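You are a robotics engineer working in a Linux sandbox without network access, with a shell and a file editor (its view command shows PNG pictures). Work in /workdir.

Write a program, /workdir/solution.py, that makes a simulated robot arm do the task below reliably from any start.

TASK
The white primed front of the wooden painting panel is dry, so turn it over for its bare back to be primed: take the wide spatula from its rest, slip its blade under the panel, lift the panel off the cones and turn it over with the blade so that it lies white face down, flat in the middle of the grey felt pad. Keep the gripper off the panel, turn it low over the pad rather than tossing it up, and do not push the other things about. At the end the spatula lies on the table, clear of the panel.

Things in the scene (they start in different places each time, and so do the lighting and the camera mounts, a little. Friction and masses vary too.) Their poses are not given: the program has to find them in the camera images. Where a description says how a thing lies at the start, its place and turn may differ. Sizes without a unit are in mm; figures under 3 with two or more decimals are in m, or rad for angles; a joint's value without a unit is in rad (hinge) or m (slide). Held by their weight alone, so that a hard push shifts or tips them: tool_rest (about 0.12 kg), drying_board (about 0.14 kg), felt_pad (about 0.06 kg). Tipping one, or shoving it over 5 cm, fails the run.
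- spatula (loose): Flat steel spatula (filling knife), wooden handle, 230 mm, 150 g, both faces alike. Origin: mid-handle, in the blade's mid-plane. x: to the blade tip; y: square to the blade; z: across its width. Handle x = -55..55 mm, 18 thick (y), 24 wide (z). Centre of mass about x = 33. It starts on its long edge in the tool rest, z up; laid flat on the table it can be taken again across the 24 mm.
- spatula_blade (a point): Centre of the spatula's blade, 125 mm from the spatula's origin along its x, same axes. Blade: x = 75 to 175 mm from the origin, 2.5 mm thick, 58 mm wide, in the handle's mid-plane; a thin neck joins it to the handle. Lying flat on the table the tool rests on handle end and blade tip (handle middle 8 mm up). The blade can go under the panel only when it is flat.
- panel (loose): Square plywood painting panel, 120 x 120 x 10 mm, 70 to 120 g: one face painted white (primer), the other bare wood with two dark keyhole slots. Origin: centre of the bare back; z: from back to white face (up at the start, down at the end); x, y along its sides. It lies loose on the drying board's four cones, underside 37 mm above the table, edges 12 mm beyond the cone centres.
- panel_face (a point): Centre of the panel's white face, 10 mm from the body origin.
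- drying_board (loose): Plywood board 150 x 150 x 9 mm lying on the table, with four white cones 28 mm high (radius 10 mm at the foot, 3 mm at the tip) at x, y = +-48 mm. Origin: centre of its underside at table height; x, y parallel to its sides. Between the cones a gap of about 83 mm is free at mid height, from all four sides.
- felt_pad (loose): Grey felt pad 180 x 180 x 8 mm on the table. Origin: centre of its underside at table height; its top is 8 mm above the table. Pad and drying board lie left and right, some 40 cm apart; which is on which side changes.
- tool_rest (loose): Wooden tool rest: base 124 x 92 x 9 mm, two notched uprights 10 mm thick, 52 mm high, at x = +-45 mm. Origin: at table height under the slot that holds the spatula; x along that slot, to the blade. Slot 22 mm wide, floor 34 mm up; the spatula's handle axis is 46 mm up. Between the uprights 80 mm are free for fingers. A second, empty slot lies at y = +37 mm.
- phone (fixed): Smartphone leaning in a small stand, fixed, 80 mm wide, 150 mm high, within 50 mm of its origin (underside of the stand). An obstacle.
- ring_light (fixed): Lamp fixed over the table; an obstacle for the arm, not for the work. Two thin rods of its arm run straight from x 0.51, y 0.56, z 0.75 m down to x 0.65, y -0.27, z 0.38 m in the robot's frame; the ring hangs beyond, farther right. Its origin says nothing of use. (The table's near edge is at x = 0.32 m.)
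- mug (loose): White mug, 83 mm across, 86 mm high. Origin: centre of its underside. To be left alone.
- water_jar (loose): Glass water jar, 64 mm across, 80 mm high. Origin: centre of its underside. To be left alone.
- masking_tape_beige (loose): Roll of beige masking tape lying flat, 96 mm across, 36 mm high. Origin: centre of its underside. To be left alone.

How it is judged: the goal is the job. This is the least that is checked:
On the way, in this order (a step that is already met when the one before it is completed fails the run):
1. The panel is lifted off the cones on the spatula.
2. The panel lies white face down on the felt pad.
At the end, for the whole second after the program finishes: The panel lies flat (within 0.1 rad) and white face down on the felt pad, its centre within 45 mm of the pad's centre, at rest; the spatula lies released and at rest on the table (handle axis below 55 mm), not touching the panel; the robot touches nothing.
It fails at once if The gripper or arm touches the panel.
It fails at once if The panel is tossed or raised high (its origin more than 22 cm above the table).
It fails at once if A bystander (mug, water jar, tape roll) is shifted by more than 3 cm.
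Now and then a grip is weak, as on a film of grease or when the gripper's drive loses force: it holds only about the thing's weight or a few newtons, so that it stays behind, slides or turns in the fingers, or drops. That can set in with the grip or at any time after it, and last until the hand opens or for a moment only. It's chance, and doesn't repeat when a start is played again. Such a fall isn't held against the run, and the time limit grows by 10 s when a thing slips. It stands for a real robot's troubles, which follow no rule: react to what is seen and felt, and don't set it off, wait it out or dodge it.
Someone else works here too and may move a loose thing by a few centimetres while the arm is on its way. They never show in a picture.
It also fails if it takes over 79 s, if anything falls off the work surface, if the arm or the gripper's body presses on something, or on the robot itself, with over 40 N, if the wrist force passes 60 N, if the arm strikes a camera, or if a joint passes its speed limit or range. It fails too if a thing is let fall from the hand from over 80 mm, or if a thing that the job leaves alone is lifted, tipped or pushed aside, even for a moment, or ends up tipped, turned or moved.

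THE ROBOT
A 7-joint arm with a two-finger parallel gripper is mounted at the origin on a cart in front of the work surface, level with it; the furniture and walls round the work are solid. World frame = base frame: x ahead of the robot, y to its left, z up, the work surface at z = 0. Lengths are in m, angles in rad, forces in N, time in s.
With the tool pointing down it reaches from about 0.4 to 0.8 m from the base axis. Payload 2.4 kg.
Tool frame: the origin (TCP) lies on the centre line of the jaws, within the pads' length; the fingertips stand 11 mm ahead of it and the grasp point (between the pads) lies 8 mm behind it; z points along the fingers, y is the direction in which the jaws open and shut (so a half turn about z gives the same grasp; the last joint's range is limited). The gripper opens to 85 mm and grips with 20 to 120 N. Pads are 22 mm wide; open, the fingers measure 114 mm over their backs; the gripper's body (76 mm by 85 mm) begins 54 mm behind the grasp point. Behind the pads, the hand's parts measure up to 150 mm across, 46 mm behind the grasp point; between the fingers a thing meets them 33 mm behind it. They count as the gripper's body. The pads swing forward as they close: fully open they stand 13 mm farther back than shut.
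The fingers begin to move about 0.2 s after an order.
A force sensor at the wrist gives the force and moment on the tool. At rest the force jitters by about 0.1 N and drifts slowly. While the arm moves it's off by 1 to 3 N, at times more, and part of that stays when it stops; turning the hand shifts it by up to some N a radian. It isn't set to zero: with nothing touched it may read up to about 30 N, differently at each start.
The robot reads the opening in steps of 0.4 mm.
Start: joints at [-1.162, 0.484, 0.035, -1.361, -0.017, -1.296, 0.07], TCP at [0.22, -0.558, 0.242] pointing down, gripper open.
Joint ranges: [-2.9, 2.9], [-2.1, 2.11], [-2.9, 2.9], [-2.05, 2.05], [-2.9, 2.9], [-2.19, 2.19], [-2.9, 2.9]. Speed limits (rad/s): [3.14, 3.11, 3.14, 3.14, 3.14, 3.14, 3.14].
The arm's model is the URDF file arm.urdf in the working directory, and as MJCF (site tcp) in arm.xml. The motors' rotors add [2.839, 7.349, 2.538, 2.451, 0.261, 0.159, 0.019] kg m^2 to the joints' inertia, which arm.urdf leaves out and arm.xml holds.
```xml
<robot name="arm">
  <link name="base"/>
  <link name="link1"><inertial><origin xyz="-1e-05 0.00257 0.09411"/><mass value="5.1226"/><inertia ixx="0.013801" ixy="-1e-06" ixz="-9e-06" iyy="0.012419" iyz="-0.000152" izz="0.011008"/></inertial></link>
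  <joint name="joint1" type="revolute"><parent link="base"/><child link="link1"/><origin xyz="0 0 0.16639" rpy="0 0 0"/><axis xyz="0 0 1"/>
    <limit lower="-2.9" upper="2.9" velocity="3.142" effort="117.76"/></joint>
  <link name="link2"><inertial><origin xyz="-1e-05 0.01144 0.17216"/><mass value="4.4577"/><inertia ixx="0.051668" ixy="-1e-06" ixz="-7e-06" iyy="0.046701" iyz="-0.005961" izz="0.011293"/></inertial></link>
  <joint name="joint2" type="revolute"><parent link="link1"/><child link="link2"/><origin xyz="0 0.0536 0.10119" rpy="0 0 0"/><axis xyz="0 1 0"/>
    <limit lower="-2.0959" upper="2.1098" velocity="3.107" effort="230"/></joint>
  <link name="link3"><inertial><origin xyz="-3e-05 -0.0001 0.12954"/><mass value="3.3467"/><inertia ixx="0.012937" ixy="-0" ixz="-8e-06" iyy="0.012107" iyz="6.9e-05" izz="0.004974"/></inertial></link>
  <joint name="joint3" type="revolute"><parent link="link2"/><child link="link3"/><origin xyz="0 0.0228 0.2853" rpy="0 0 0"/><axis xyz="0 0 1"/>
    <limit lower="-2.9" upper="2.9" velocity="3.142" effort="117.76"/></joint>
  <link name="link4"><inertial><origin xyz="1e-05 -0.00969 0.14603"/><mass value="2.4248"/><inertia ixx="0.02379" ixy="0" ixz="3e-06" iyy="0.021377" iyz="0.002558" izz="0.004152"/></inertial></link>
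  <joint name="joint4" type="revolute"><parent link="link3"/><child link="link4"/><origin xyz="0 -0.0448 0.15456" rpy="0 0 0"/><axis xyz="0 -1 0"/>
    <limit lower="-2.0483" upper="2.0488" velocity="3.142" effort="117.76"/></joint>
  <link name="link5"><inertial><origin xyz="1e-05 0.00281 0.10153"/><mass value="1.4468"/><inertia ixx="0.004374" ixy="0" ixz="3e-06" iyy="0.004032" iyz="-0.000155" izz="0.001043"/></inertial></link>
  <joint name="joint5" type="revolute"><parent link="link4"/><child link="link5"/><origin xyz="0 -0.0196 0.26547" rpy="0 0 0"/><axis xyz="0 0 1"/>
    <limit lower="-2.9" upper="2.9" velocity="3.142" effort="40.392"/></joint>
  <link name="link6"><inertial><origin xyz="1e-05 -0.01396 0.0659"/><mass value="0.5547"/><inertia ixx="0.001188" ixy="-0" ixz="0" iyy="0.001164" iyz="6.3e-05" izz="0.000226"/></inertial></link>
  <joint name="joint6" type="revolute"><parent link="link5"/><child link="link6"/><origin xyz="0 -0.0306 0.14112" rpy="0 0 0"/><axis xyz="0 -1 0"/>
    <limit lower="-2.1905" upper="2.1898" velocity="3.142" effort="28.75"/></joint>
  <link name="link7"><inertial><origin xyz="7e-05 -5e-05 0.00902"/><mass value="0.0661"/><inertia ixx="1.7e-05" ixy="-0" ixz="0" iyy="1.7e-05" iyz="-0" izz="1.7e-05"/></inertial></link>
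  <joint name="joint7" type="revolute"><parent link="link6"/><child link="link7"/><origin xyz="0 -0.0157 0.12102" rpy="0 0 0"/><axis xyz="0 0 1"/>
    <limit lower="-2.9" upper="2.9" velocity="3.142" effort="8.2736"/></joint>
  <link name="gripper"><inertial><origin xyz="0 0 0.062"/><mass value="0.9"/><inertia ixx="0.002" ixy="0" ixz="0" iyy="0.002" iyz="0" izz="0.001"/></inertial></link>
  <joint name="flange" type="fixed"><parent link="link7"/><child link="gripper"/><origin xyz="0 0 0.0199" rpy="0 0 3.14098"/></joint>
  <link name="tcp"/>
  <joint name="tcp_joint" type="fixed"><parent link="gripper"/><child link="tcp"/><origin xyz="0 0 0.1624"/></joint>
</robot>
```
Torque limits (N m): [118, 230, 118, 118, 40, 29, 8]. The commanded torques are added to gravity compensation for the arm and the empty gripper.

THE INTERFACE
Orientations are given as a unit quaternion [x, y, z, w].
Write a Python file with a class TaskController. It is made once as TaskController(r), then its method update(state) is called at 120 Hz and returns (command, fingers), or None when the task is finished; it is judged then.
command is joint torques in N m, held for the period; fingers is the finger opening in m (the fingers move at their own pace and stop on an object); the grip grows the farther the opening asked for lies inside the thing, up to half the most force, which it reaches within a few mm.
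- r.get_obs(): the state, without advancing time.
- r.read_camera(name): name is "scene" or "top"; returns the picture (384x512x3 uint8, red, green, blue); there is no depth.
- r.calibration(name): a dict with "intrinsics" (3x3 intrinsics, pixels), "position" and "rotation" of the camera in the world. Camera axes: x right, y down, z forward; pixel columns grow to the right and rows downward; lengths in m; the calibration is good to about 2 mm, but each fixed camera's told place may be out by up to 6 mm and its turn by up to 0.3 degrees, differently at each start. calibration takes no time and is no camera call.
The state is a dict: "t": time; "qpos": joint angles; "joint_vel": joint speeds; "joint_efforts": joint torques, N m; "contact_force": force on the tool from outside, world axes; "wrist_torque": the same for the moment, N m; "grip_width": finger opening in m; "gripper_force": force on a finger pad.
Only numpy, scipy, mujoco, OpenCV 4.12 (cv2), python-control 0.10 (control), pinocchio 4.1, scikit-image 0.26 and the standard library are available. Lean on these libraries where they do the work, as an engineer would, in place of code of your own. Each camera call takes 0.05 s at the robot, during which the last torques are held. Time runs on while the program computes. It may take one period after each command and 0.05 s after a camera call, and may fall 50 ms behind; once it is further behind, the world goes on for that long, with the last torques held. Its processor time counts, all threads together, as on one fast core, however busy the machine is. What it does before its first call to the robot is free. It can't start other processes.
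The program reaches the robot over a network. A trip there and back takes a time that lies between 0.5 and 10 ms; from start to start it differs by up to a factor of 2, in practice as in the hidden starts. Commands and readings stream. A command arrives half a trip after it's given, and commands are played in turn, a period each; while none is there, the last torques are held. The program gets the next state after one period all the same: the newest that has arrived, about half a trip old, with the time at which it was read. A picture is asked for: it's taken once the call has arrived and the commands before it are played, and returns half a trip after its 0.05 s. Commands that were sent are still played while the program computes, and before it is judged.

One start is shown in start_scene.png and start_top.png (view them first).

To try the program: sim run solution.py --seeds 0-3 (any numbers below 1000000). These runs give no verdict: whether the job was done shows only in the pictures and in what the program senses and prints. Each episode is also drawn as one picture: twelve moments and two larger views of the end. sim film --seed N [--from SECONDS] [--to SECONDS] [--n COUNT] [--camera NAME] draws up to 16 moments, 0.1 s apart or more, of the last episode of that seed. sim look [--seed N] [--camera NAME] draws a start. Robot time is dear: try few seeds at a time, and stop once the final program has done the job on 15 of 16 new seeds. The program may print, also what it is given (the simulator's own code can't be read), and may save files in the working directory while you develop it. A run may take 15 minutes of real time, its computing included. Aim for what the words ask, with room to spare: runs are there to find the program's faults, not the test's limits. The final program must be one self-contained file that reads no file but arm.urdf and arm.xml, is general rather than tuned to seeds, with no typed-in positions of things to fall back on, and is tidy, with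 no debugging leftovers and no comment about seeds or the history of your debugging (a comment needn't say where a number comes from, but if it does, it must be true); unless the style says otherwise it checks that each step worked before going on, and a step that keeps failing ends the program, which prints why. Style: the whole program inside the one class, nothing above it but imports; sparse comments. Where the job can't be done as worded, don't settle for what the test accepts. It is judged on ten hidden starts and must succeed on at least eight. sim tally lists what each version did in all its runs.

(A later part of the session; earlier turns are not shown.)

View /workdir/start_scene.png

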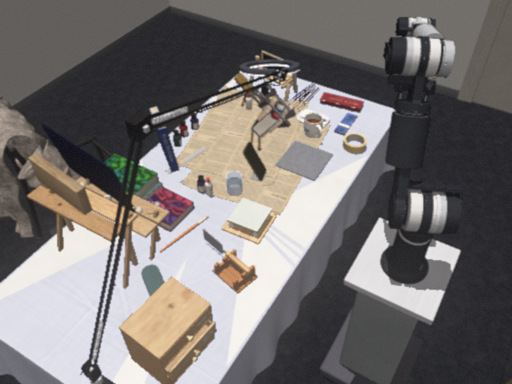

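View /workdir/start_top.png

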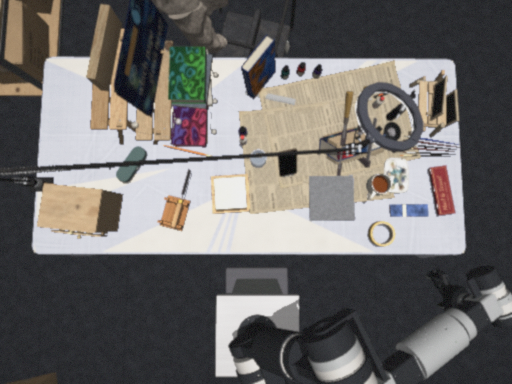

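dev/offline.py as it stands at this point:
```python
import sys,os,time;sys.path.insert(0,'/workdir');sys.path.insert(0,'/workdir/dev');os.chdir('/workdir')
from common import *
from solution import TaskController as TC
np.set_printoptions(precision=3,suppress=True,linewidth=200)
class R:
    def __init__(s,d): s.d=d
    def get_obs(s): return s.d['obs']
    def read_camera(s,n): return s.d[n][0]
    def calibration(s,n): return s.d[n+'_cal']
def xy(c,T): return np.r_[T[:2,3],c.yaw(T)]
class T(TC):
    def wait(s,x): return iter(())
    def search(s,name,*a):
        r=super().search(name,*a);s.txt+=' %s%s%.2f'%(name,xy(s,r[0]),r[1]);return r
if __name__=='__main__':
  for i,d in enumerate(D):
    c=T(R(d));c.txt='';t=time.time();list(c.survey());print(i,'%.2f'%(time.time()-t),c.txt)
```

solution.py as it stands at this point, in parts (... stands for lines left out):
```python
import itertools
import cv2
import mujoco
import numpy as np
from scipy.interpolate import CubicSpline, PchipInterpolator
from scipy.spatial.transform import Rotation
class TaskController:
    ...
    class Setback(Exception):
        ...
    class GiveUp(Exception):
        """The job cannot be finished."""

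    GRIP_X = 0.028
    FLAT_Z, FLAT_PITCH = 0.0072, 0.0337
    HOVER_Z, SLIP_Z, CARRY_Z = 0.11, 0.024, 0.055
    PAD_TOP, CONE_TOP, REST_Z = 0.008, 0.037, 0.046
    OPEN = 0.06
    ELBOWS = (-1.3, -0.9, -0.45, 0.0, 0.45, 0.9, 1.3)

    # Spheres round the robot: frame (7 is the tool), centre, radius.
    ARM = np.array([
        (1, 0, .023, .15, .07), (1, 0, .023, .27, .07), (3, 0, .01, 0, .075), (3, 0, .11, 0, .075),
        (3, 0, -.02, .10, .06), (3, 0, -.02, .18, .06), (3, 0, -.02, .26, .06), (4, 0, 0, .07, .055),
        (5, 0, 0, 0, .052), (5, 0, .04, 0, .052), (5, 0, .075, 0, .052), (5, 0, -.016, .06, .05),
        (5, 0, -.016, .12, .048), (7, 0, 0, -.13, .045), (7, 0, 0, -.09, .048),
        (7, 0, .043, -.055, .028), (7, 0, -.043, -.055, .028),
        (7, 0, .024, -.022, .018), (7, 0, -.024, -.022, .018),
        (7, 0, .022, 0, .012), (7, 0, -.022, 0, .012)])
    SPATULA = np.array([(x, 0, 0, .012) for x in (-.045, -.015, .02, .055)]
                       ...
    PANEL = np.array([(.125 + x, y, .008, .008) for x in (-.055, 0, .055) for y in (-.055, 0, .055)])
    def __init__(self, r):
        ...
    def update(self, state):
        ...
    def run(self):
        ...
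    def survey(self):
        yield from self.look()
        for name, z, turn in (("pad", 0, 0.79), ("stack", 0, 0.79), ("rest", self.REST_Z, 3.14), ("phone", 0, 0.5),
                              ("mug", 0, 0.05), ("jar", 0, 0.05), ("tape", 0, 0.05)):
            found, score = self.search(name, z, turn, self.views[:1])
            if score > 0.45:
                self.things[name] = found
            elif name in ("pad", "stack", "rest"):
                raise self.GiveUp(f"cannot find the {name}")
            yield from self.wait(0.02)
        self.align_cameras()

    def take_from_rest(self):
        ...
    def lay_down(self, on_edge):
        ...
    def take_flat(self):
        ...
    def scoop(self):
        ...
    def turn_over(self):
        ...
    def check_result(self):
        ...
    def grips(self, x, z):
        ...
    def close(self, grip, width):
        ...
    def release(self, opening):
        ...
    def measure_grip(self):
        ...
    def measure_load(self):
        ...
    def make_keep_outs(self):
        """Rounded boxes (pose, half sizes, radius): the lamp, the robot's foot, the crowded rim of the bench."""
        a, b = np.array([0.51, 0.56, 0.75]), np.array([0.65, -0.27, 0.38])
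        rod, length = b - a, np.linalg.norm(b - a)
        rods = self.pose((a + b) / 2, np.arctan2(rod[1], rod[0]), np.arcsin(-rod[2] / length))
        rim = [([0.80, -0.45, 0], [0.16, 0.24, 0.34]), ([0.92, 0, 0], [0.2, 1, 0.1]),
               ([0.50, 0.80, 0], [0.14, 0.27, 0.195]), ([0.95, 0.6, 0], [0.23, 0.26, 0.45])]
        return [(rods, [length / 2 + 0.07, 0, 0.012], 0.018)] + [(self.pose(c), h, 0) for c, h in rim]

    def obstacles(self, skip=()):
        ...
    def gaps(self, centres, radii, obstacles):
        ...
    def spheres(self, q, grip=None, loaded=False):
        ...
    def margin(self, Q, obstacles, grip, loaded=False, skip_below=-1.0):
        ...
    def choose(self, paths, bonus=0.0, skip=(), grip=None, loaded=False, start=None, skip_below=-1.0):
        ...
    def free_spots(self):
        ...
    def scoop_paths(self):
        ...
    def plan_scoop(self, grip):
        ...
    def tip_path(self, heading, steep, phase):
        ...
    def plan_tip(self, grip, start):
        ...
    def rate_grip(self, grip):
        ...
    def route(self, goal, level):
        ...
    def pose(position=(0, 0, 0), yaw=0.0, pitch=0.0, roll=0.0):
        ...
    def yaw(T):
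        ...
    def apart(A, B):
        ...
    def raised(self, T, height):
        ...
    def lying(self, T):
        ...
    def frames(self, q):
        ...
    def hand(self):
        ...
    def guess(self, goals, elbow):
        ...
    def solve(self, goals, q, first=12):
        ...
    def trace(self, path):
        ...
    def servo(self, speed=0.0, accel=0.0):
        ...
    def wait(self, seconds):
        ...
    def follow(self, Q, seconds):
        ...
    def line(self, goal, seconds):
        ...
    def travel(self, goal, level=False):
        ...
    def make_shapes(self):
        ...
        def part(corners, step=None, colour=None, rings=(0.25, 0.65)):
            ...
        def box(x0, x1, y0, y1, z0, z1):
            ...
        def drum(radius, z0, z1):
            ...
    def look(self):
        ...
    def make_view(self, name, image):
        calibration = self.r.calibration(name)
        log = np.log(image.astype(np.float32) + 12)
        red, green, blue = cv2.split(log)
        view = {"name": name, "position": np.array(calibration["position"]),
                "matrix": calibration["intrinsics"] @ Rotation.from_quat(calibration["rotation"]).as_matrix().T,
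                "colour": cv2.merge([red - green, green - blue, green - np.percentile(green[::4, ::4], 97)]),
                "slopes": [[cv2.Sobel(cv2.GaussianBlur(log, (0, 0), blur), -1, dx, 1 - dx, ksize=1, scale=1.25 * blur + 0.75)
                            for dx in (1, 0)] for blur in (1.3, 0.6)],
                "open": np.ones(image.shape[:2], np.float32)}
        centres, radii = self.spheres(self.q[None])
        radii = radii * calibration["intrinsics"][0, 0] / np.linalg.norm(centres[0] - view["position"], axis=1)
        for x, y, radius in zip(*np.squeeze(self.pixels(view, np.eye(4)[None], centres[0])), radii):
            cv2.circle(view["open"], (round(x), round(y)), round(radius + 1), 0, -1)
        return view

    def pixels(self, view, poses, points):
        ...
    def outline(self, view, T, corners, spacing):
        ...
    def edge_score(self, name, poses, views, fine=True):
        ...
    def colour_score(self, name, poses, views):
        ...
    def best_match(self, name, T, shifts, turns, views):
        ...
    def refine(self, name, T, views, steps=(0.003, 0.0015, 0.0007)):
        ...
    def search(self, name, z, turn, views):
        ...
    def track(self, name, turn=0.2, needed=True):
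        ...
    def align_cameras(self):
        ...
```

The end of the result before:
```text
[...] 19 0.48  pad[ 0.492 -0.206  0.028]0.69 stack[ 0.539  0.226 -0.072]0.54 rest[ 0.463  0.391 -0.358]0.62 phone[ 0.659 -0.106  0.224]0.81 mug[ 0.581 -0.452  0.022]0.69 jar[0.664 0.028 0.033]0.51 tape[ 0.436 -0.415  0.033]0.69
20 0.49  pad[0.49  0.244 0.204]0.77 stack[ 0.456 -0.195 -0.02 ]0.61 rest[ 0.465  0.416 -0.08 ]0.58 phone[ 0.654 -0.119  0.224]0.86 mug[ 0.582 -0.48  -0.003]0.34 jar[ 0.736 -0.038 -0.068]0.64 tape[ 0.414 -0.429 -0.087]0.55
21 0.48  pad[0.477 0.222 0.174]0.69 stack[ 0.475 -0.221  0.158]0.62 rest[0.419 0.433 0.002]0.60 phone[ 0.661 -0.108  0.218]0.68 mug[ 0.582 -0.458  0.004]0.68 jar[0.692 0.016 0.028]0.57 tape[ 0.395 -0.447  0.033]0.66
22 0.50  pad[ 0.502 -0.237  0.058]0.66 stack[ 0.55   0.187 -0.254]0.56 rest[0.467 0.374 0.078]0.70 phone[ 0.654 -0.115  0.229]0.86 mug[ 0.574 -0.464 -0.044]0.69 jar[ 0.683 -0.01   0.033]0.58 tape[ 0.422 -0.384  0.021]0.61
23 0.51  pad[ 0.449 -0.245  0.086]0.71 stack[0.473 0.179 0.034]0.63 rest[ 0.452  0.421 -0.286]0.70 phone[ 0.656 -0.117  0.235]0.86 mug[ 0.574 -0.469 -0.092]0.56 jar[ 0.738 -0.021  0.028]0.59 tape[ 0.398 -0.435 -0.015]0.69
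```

```bash
cd /workdir; python - <<'E'
s=open('solution.py').read()
s=s.replace('''    OPEN = 0.06
''','''    OPEN = 0.06
    LAMP_RODS = np.array([[0.51, 0.56, 0.75], [0.65, -0.27, 0.38]])
''')
s=s.replace("a, b = np.array([0.51, 0.56, 0.75]), np.array([0.65, -0.27, 0.38])","a, b = self.LAMP_RODS")
s=s.replace('''round(radius + 1), 0, -1)
''','''round(radius + 1), 0, -1)
        rods = np.vstack(self.pixels(view, np.eye(4)[None], self.LAMP_RODS)).T
        cv2.polylines(view["open"], [np.int32(rods.round())], False, 0, 10)
''')
s=s.replace("if score > 0.45:","if score > (0.45 if name in (\"pad\", \"stack\", \"rest\") else 0.3):")
open('solution.py','w').write(s)
E
cat > dev/logrun.py <<'E'
import sys,time,pickle,inspect,numpy as np
sys.path.insert(0,'/workdir')
import importlib.util
sp=importlib.util.spec_from_file_location('sol','/workdir/solution.py');sol=importlib.util.module_from_spec(sp);sp.loader.exec_module(sol)
np.set_printoptions(precision=3,suppress=True,linewidth=200)
B=sol.TaskController
class TaskController(B):
    def __init__(s,r):
        s.log=[];s.shots=[];s.ev=[];s.id=time.time_ns()//1000%10**9
        super().__init__(r);print('log',s.id)
    def where(s):
        g=s.job;n=[]
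        while g is not None and hasattr(g,'gi_code'): n.append(g.gi_code.co_name);g=g.gi_yieldfrom
        return '/'.join(n[1:])
    def say(s,*a): print('%.1f'%s.state['t'],*a)
    def update(s,st):
        try: o=super().update(st)
        except Exception:
            import traceback;traceback.print_exc(file=sys.stdout);o=None
        s.log.append((st,s.q.copy(),s.integral.copy(),s.where(),s.fingers))
        if o is None: pickle.dump(dict(log=s.log,shots=s.shots,ev=s.ev,cal={n:s.r.calibration(n) for n in('top','scene')}),open('/workdir/data/r_%d.pkl'%s.id,'wb'))
        return o
    def make_view(s,n,im):
        s.shots.append((s.state['t'],n,im,s.q.copy(),dict(s.camera_shift),s.grip));return super().make_view(n,im)
    def xy(s,T): return np.r_[T[:3,3]*1000,s.yaw(T)*57.3,-np.arcsin(T[2,0])*57.3].round(1)
    def track(s,name,*a,**k):
        old=s.things[name];r=super().track(name,*a,**k);s.say('track',name,s.xy(r),'moved %.1f'%(1000*s.apart(old,r)),'%.2f'%s.last_score);return r
    def refine(s,name,*a,**k):
        r=super().refine(name,*a,**k);s.ev.append((len(s.shots),name,r[0],r[1],dict(s.camera_shift)));return r
    def choose(s,*a,**k):
        r=super().choose(*a,**k);s.say('plan',sys._getframe(1).f_code.co_name,r['index'],'room %.3f'%r['room'],r['q'][0].round(2));return r
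    def route(s,*a):
        r=super().route(*a)
        if s.route_room<.02: s.say('route %.3f'%s.route_room)
        return r
    def measure_grip(s):
        r=super().measure_grip();s.say('inhand',s.xy(s.seen_in_hand[0]),s.seen_in_hand[1]);return r
    def measure_load(s):
        r=super().measure_load();s.say('load',s.xy(s.load));return r
E
time sim run dev/logrun.py --seeds 0-1
```

```text
seed 0: ran (39.6 s, 1.38 s of it while the program computed)
  peaks (forces smoothed over 0.04 s; joint_speed as a share of its limit): {'wrist_N': 23.05, 'joint_speed': 0.68}
  printed:
    log 743501726
    0.7 plan take_from_rest 1 room 0.077 [ 0.82  0.52  0.   -1.63 -0.   -0.99  1.13]
    4.0 track rest [393.5 386.2  46.  -17.1  -0. ] moved 4.0 0.52
    7.5 track pad [494.  152.2   0.   -4.5  -0. ] moved 1.0 0.65
    7.5 plan lay_down 10 room 0.020 [ 0.17  0.71  0.   -1.62 -0.39 -1.42  1.14]
    12.6 plan plan_scoop 0 room 0.031 [ 0.1   1.06 -1.3  -1.92  1.15 -1.17  1.64]
    12.6 plan plan_tip 12 room 0.047 [ 0.56  1.22 -1.3  -1.65  1.23 -1.29  0.66]
    12.6 plan plan_scoop 0 room 0.031 [ 0.1   1.06 -1.3  -1.92  1.15 -1.17 -1.5 ]
    12.6 plan plan_tip 12 room 0.047 [ 0.56  1.22 -1.3  -1.65  1.23 -1.29 -2.48]
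    13.0 track spatula [445.5 -49.3   7.2 -44.6   1.9] moved 12.4 0.53
    13.0 plan take_flat 1 room 0.045 [ 0.27  0.55 -0.45 -1.82  0.31 -0.84  0.45]
    14.1 track spatula [445.5 -48.5   7.2 -44.3   1.9] moved 1.1 0.50
    17.5 track stack [ 489.5 -313.3    0.    -9.9   -0. ] moved 1.3 0.56
    17.5 plan plan_scoop 9 room 0.016 [ 0.23  0.68 -0.45 -1.63  0.31 -0.91  1.42]
    17.5 route 0.013
    18.7 track stack [ 489.5 -313.3    0.    -9.9   -0. ] moved 0.0 0.53
    18.7 inhand [-0.3 -4.1  0.  -1.4 -0. ] 0.41789582
    23.8 load [123.2  -1.3   1.3  -1.4  -0. ]
    23.8 track pad [493.2 152.2   0.   -4.1  -0. ] moved 1.1 0.78
    23.8 plan plan_tip 12 room 0.066 [ 0.19  0.62 -0.45 -1.78  0.39 -0.83 -1.96]
    23.8 route 0.018
    27.8 load [129.6   6.3   1.3  -1.4   0. ]
    27.8 track pad [493.2 154.7   0.   -4.5  -0. ] moved 2.8 0.74
    36.2 track pad [493.2 151.7   0.   -4.2  -0. ] moved 3.3 0.62
    36.2 plan lay_down 9 room 0.046 [ 0.12  0.55 -0.45 -1.87  0.33 -0.79 -1.55]
    Stopped: the hand ran into something
seed 1: ran (43.84 s, 1.03 s of it while the program computed)
  peaks (forces smoothed over 0.04 s; joint_speed as a share of its limit): {'wrist_N': 16.37, 'joint_speed': 0.69}
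  printed:
    log 743544718
    0.6 plan take_from_rest 1 room 0.080 [ 0.69  0.6   0.   -1.5  -0.   -1.04  0.61]
    0.6 route 0.014
    4.2 track rest [472.  352.9  46.    6.2  -0. ] moved 4.9 0.60
    7.7 track pad [ 523.  -253.7    0.     6.    -0. ] moved 1.0 0.59
    7.7 plan lay_down 11 room 0.020 [ 0.16  0.78  0.   -1.49 -0.39 -1.48 -2.04]
    13.9 plan plan_scoop 4 room 0.002 [-0.14  0.57  0.   -1.68  0.   -0.88  1.41]
    13.9 plan plan_tip 8 room 0.002 [-0.79  0.75  0.   -1.41 -0.   -0.98  1.2 ]
    13.9 plan plan_scoop 4 room 0.002 [-0.14  0.57  0.   -1.68 -0.   -0.88 -1.73]
    13.9 plan plan_tip 8 room 0.002 [-0.79  0.75  0.   -1.41 -0.   -0.98 -1.94]
    14.2 track spatula [504.  -64.5   7.2 135.    1.9] moved 16.0 0.57
    14.2 plan take_flat 1 room 0.034 [-0.02  0.44  0.   -1.88 -0.   -0.82 -2.38]
    15.4 track spatula [507.7 -66.    7.2 136.    1.9] moved 4.9 0.50
    18.8 track stack [532.2 118.8   0.    8.7  -0. ] moved 1.0 0.59
    18.8 plan plan_scoop 4 room 0.002 [-0.16  0.58  0.   -1.67  0.04 -0.9  -1.78]
    18.8 route -0.001
    19.8 track stack [531.5 118.8   0.    7.7  -0. ] moved 1.6 0.65
    19.8 inhand [-1.   0.   0.  -2.3  0. ] 0.42686206
    24.9 load [115.    3.    1.3   7.3  -0. ]
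    24.9 track pad [ 522.2 -253.7    0.     5.7   -0. ] moved 1.1 0.71
    24.9 plan plan_tip 36 room 0.004 [-0.29  0.44  0.45 -1.98 -0.32 -0.78  1.82]
    24.9 route 0.013
    28.7 load [109.6   6.6   1.3   7.3  -0. ]
    28.7 track pad [ 522.9 -253.     0.     6.    -0. ] moved 1.3 0.64
    37.1 track pad [ 522.9 -253.     0.     6.    -0. ] moved 0.0 0.54
    37.1 plan lay_down 4 room 0.046 [-0.06  0.51  0.   -1.83 -0.   -0.8  -0.59]
    42.1 track pad [ 522.9 -253.     0.     6.    -0. ] moved 0.0 0.55
    42.1 track turned [ 536.1 -243.8    8.   -79.3   -0. ] moved 20.5 0.67
    The panel lies bare side up, 16 mm from the pad's centre.
seed 0 drawn, picture: /workdir/pics/film_26_0.png
seed 1 drawn, picture: /workdir/pics/film_26_1.png
2 run

real	2m12.093s
user	0m0.039s
sys	0m0.006s
```

View /workdir/pics/film_26_0.png

```bash
cd /workdir; cat > dev/plot.py <<'E'
import sys;sys.path.insert(0,'/workdir/dev')
from offline import *
import matplotlib;matplotlib.use('Agg');import matplotlib.pyplot as plt
def load(i): return pickle.load(open('/workdir/data/r_%s.pkl'%i,'rb'))
if __name__=='__main__':
    r=load(sys.argv[1]);L=r['log'];c=TC(R(D[0]))
    if len(sys.argv)>2: L=[l for l in L if float(sys.argv[2])<l[0]['t']<float(sys.argv[3])]
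    g=lambda k:np.array([l[0][k] for l in L]);t=g('t');q=g('qpos');qr=np.array([l[1] for l in L])
    A,Bm=c.frames(q)[:,7],c.frames(qr)[:,7]
    f,a=plt.subplots(7,1,figsize=(19,15),sharex=True)
    a[0].plot(t,(q-qr)*1e3);a[0].set_ylabel('q err mrad');a[0].legend(range(1,8),ncol=7)
    a[1].plot(t,(A-Bm)[:,:3,3]*1e3);a[1].set_ylabel('tcp err')
    a[2].plot(t,[l[2] for l in L]);a[2].set_ylabel('integ')
    a[3].plot(t,g('contact_force')-g('contact_force')[0]);a[3].set_ylabel('F')
    a[4].plot(t,np.einsum('nij,ni->nj',A[:,:3,:3],g('wrist_torque')));a[4].set_ylabel('M tool');a[4].set_ylim(-.5,.5)
    a[5].plot(t,g('grip_width')*1e3,t,g('gripper_force'));a[6].plot(t,A[:,:3,3])
    last=''
    for l in L:
        w=l[3].split('/')[0]
        if w!=last: a[6].text(l[0]['t'],0,w,rotation=90);[x.axvline(l[0]['t'],c='k',lw=.5) for x in a];last=w
    [x.grid() for x in a];plt.tight_layout();plt.savefig('/workdir/pics/plot.png',dpi=90)
E
python dev/plot.py 743501726
```

View /workdir/pics/plot.png

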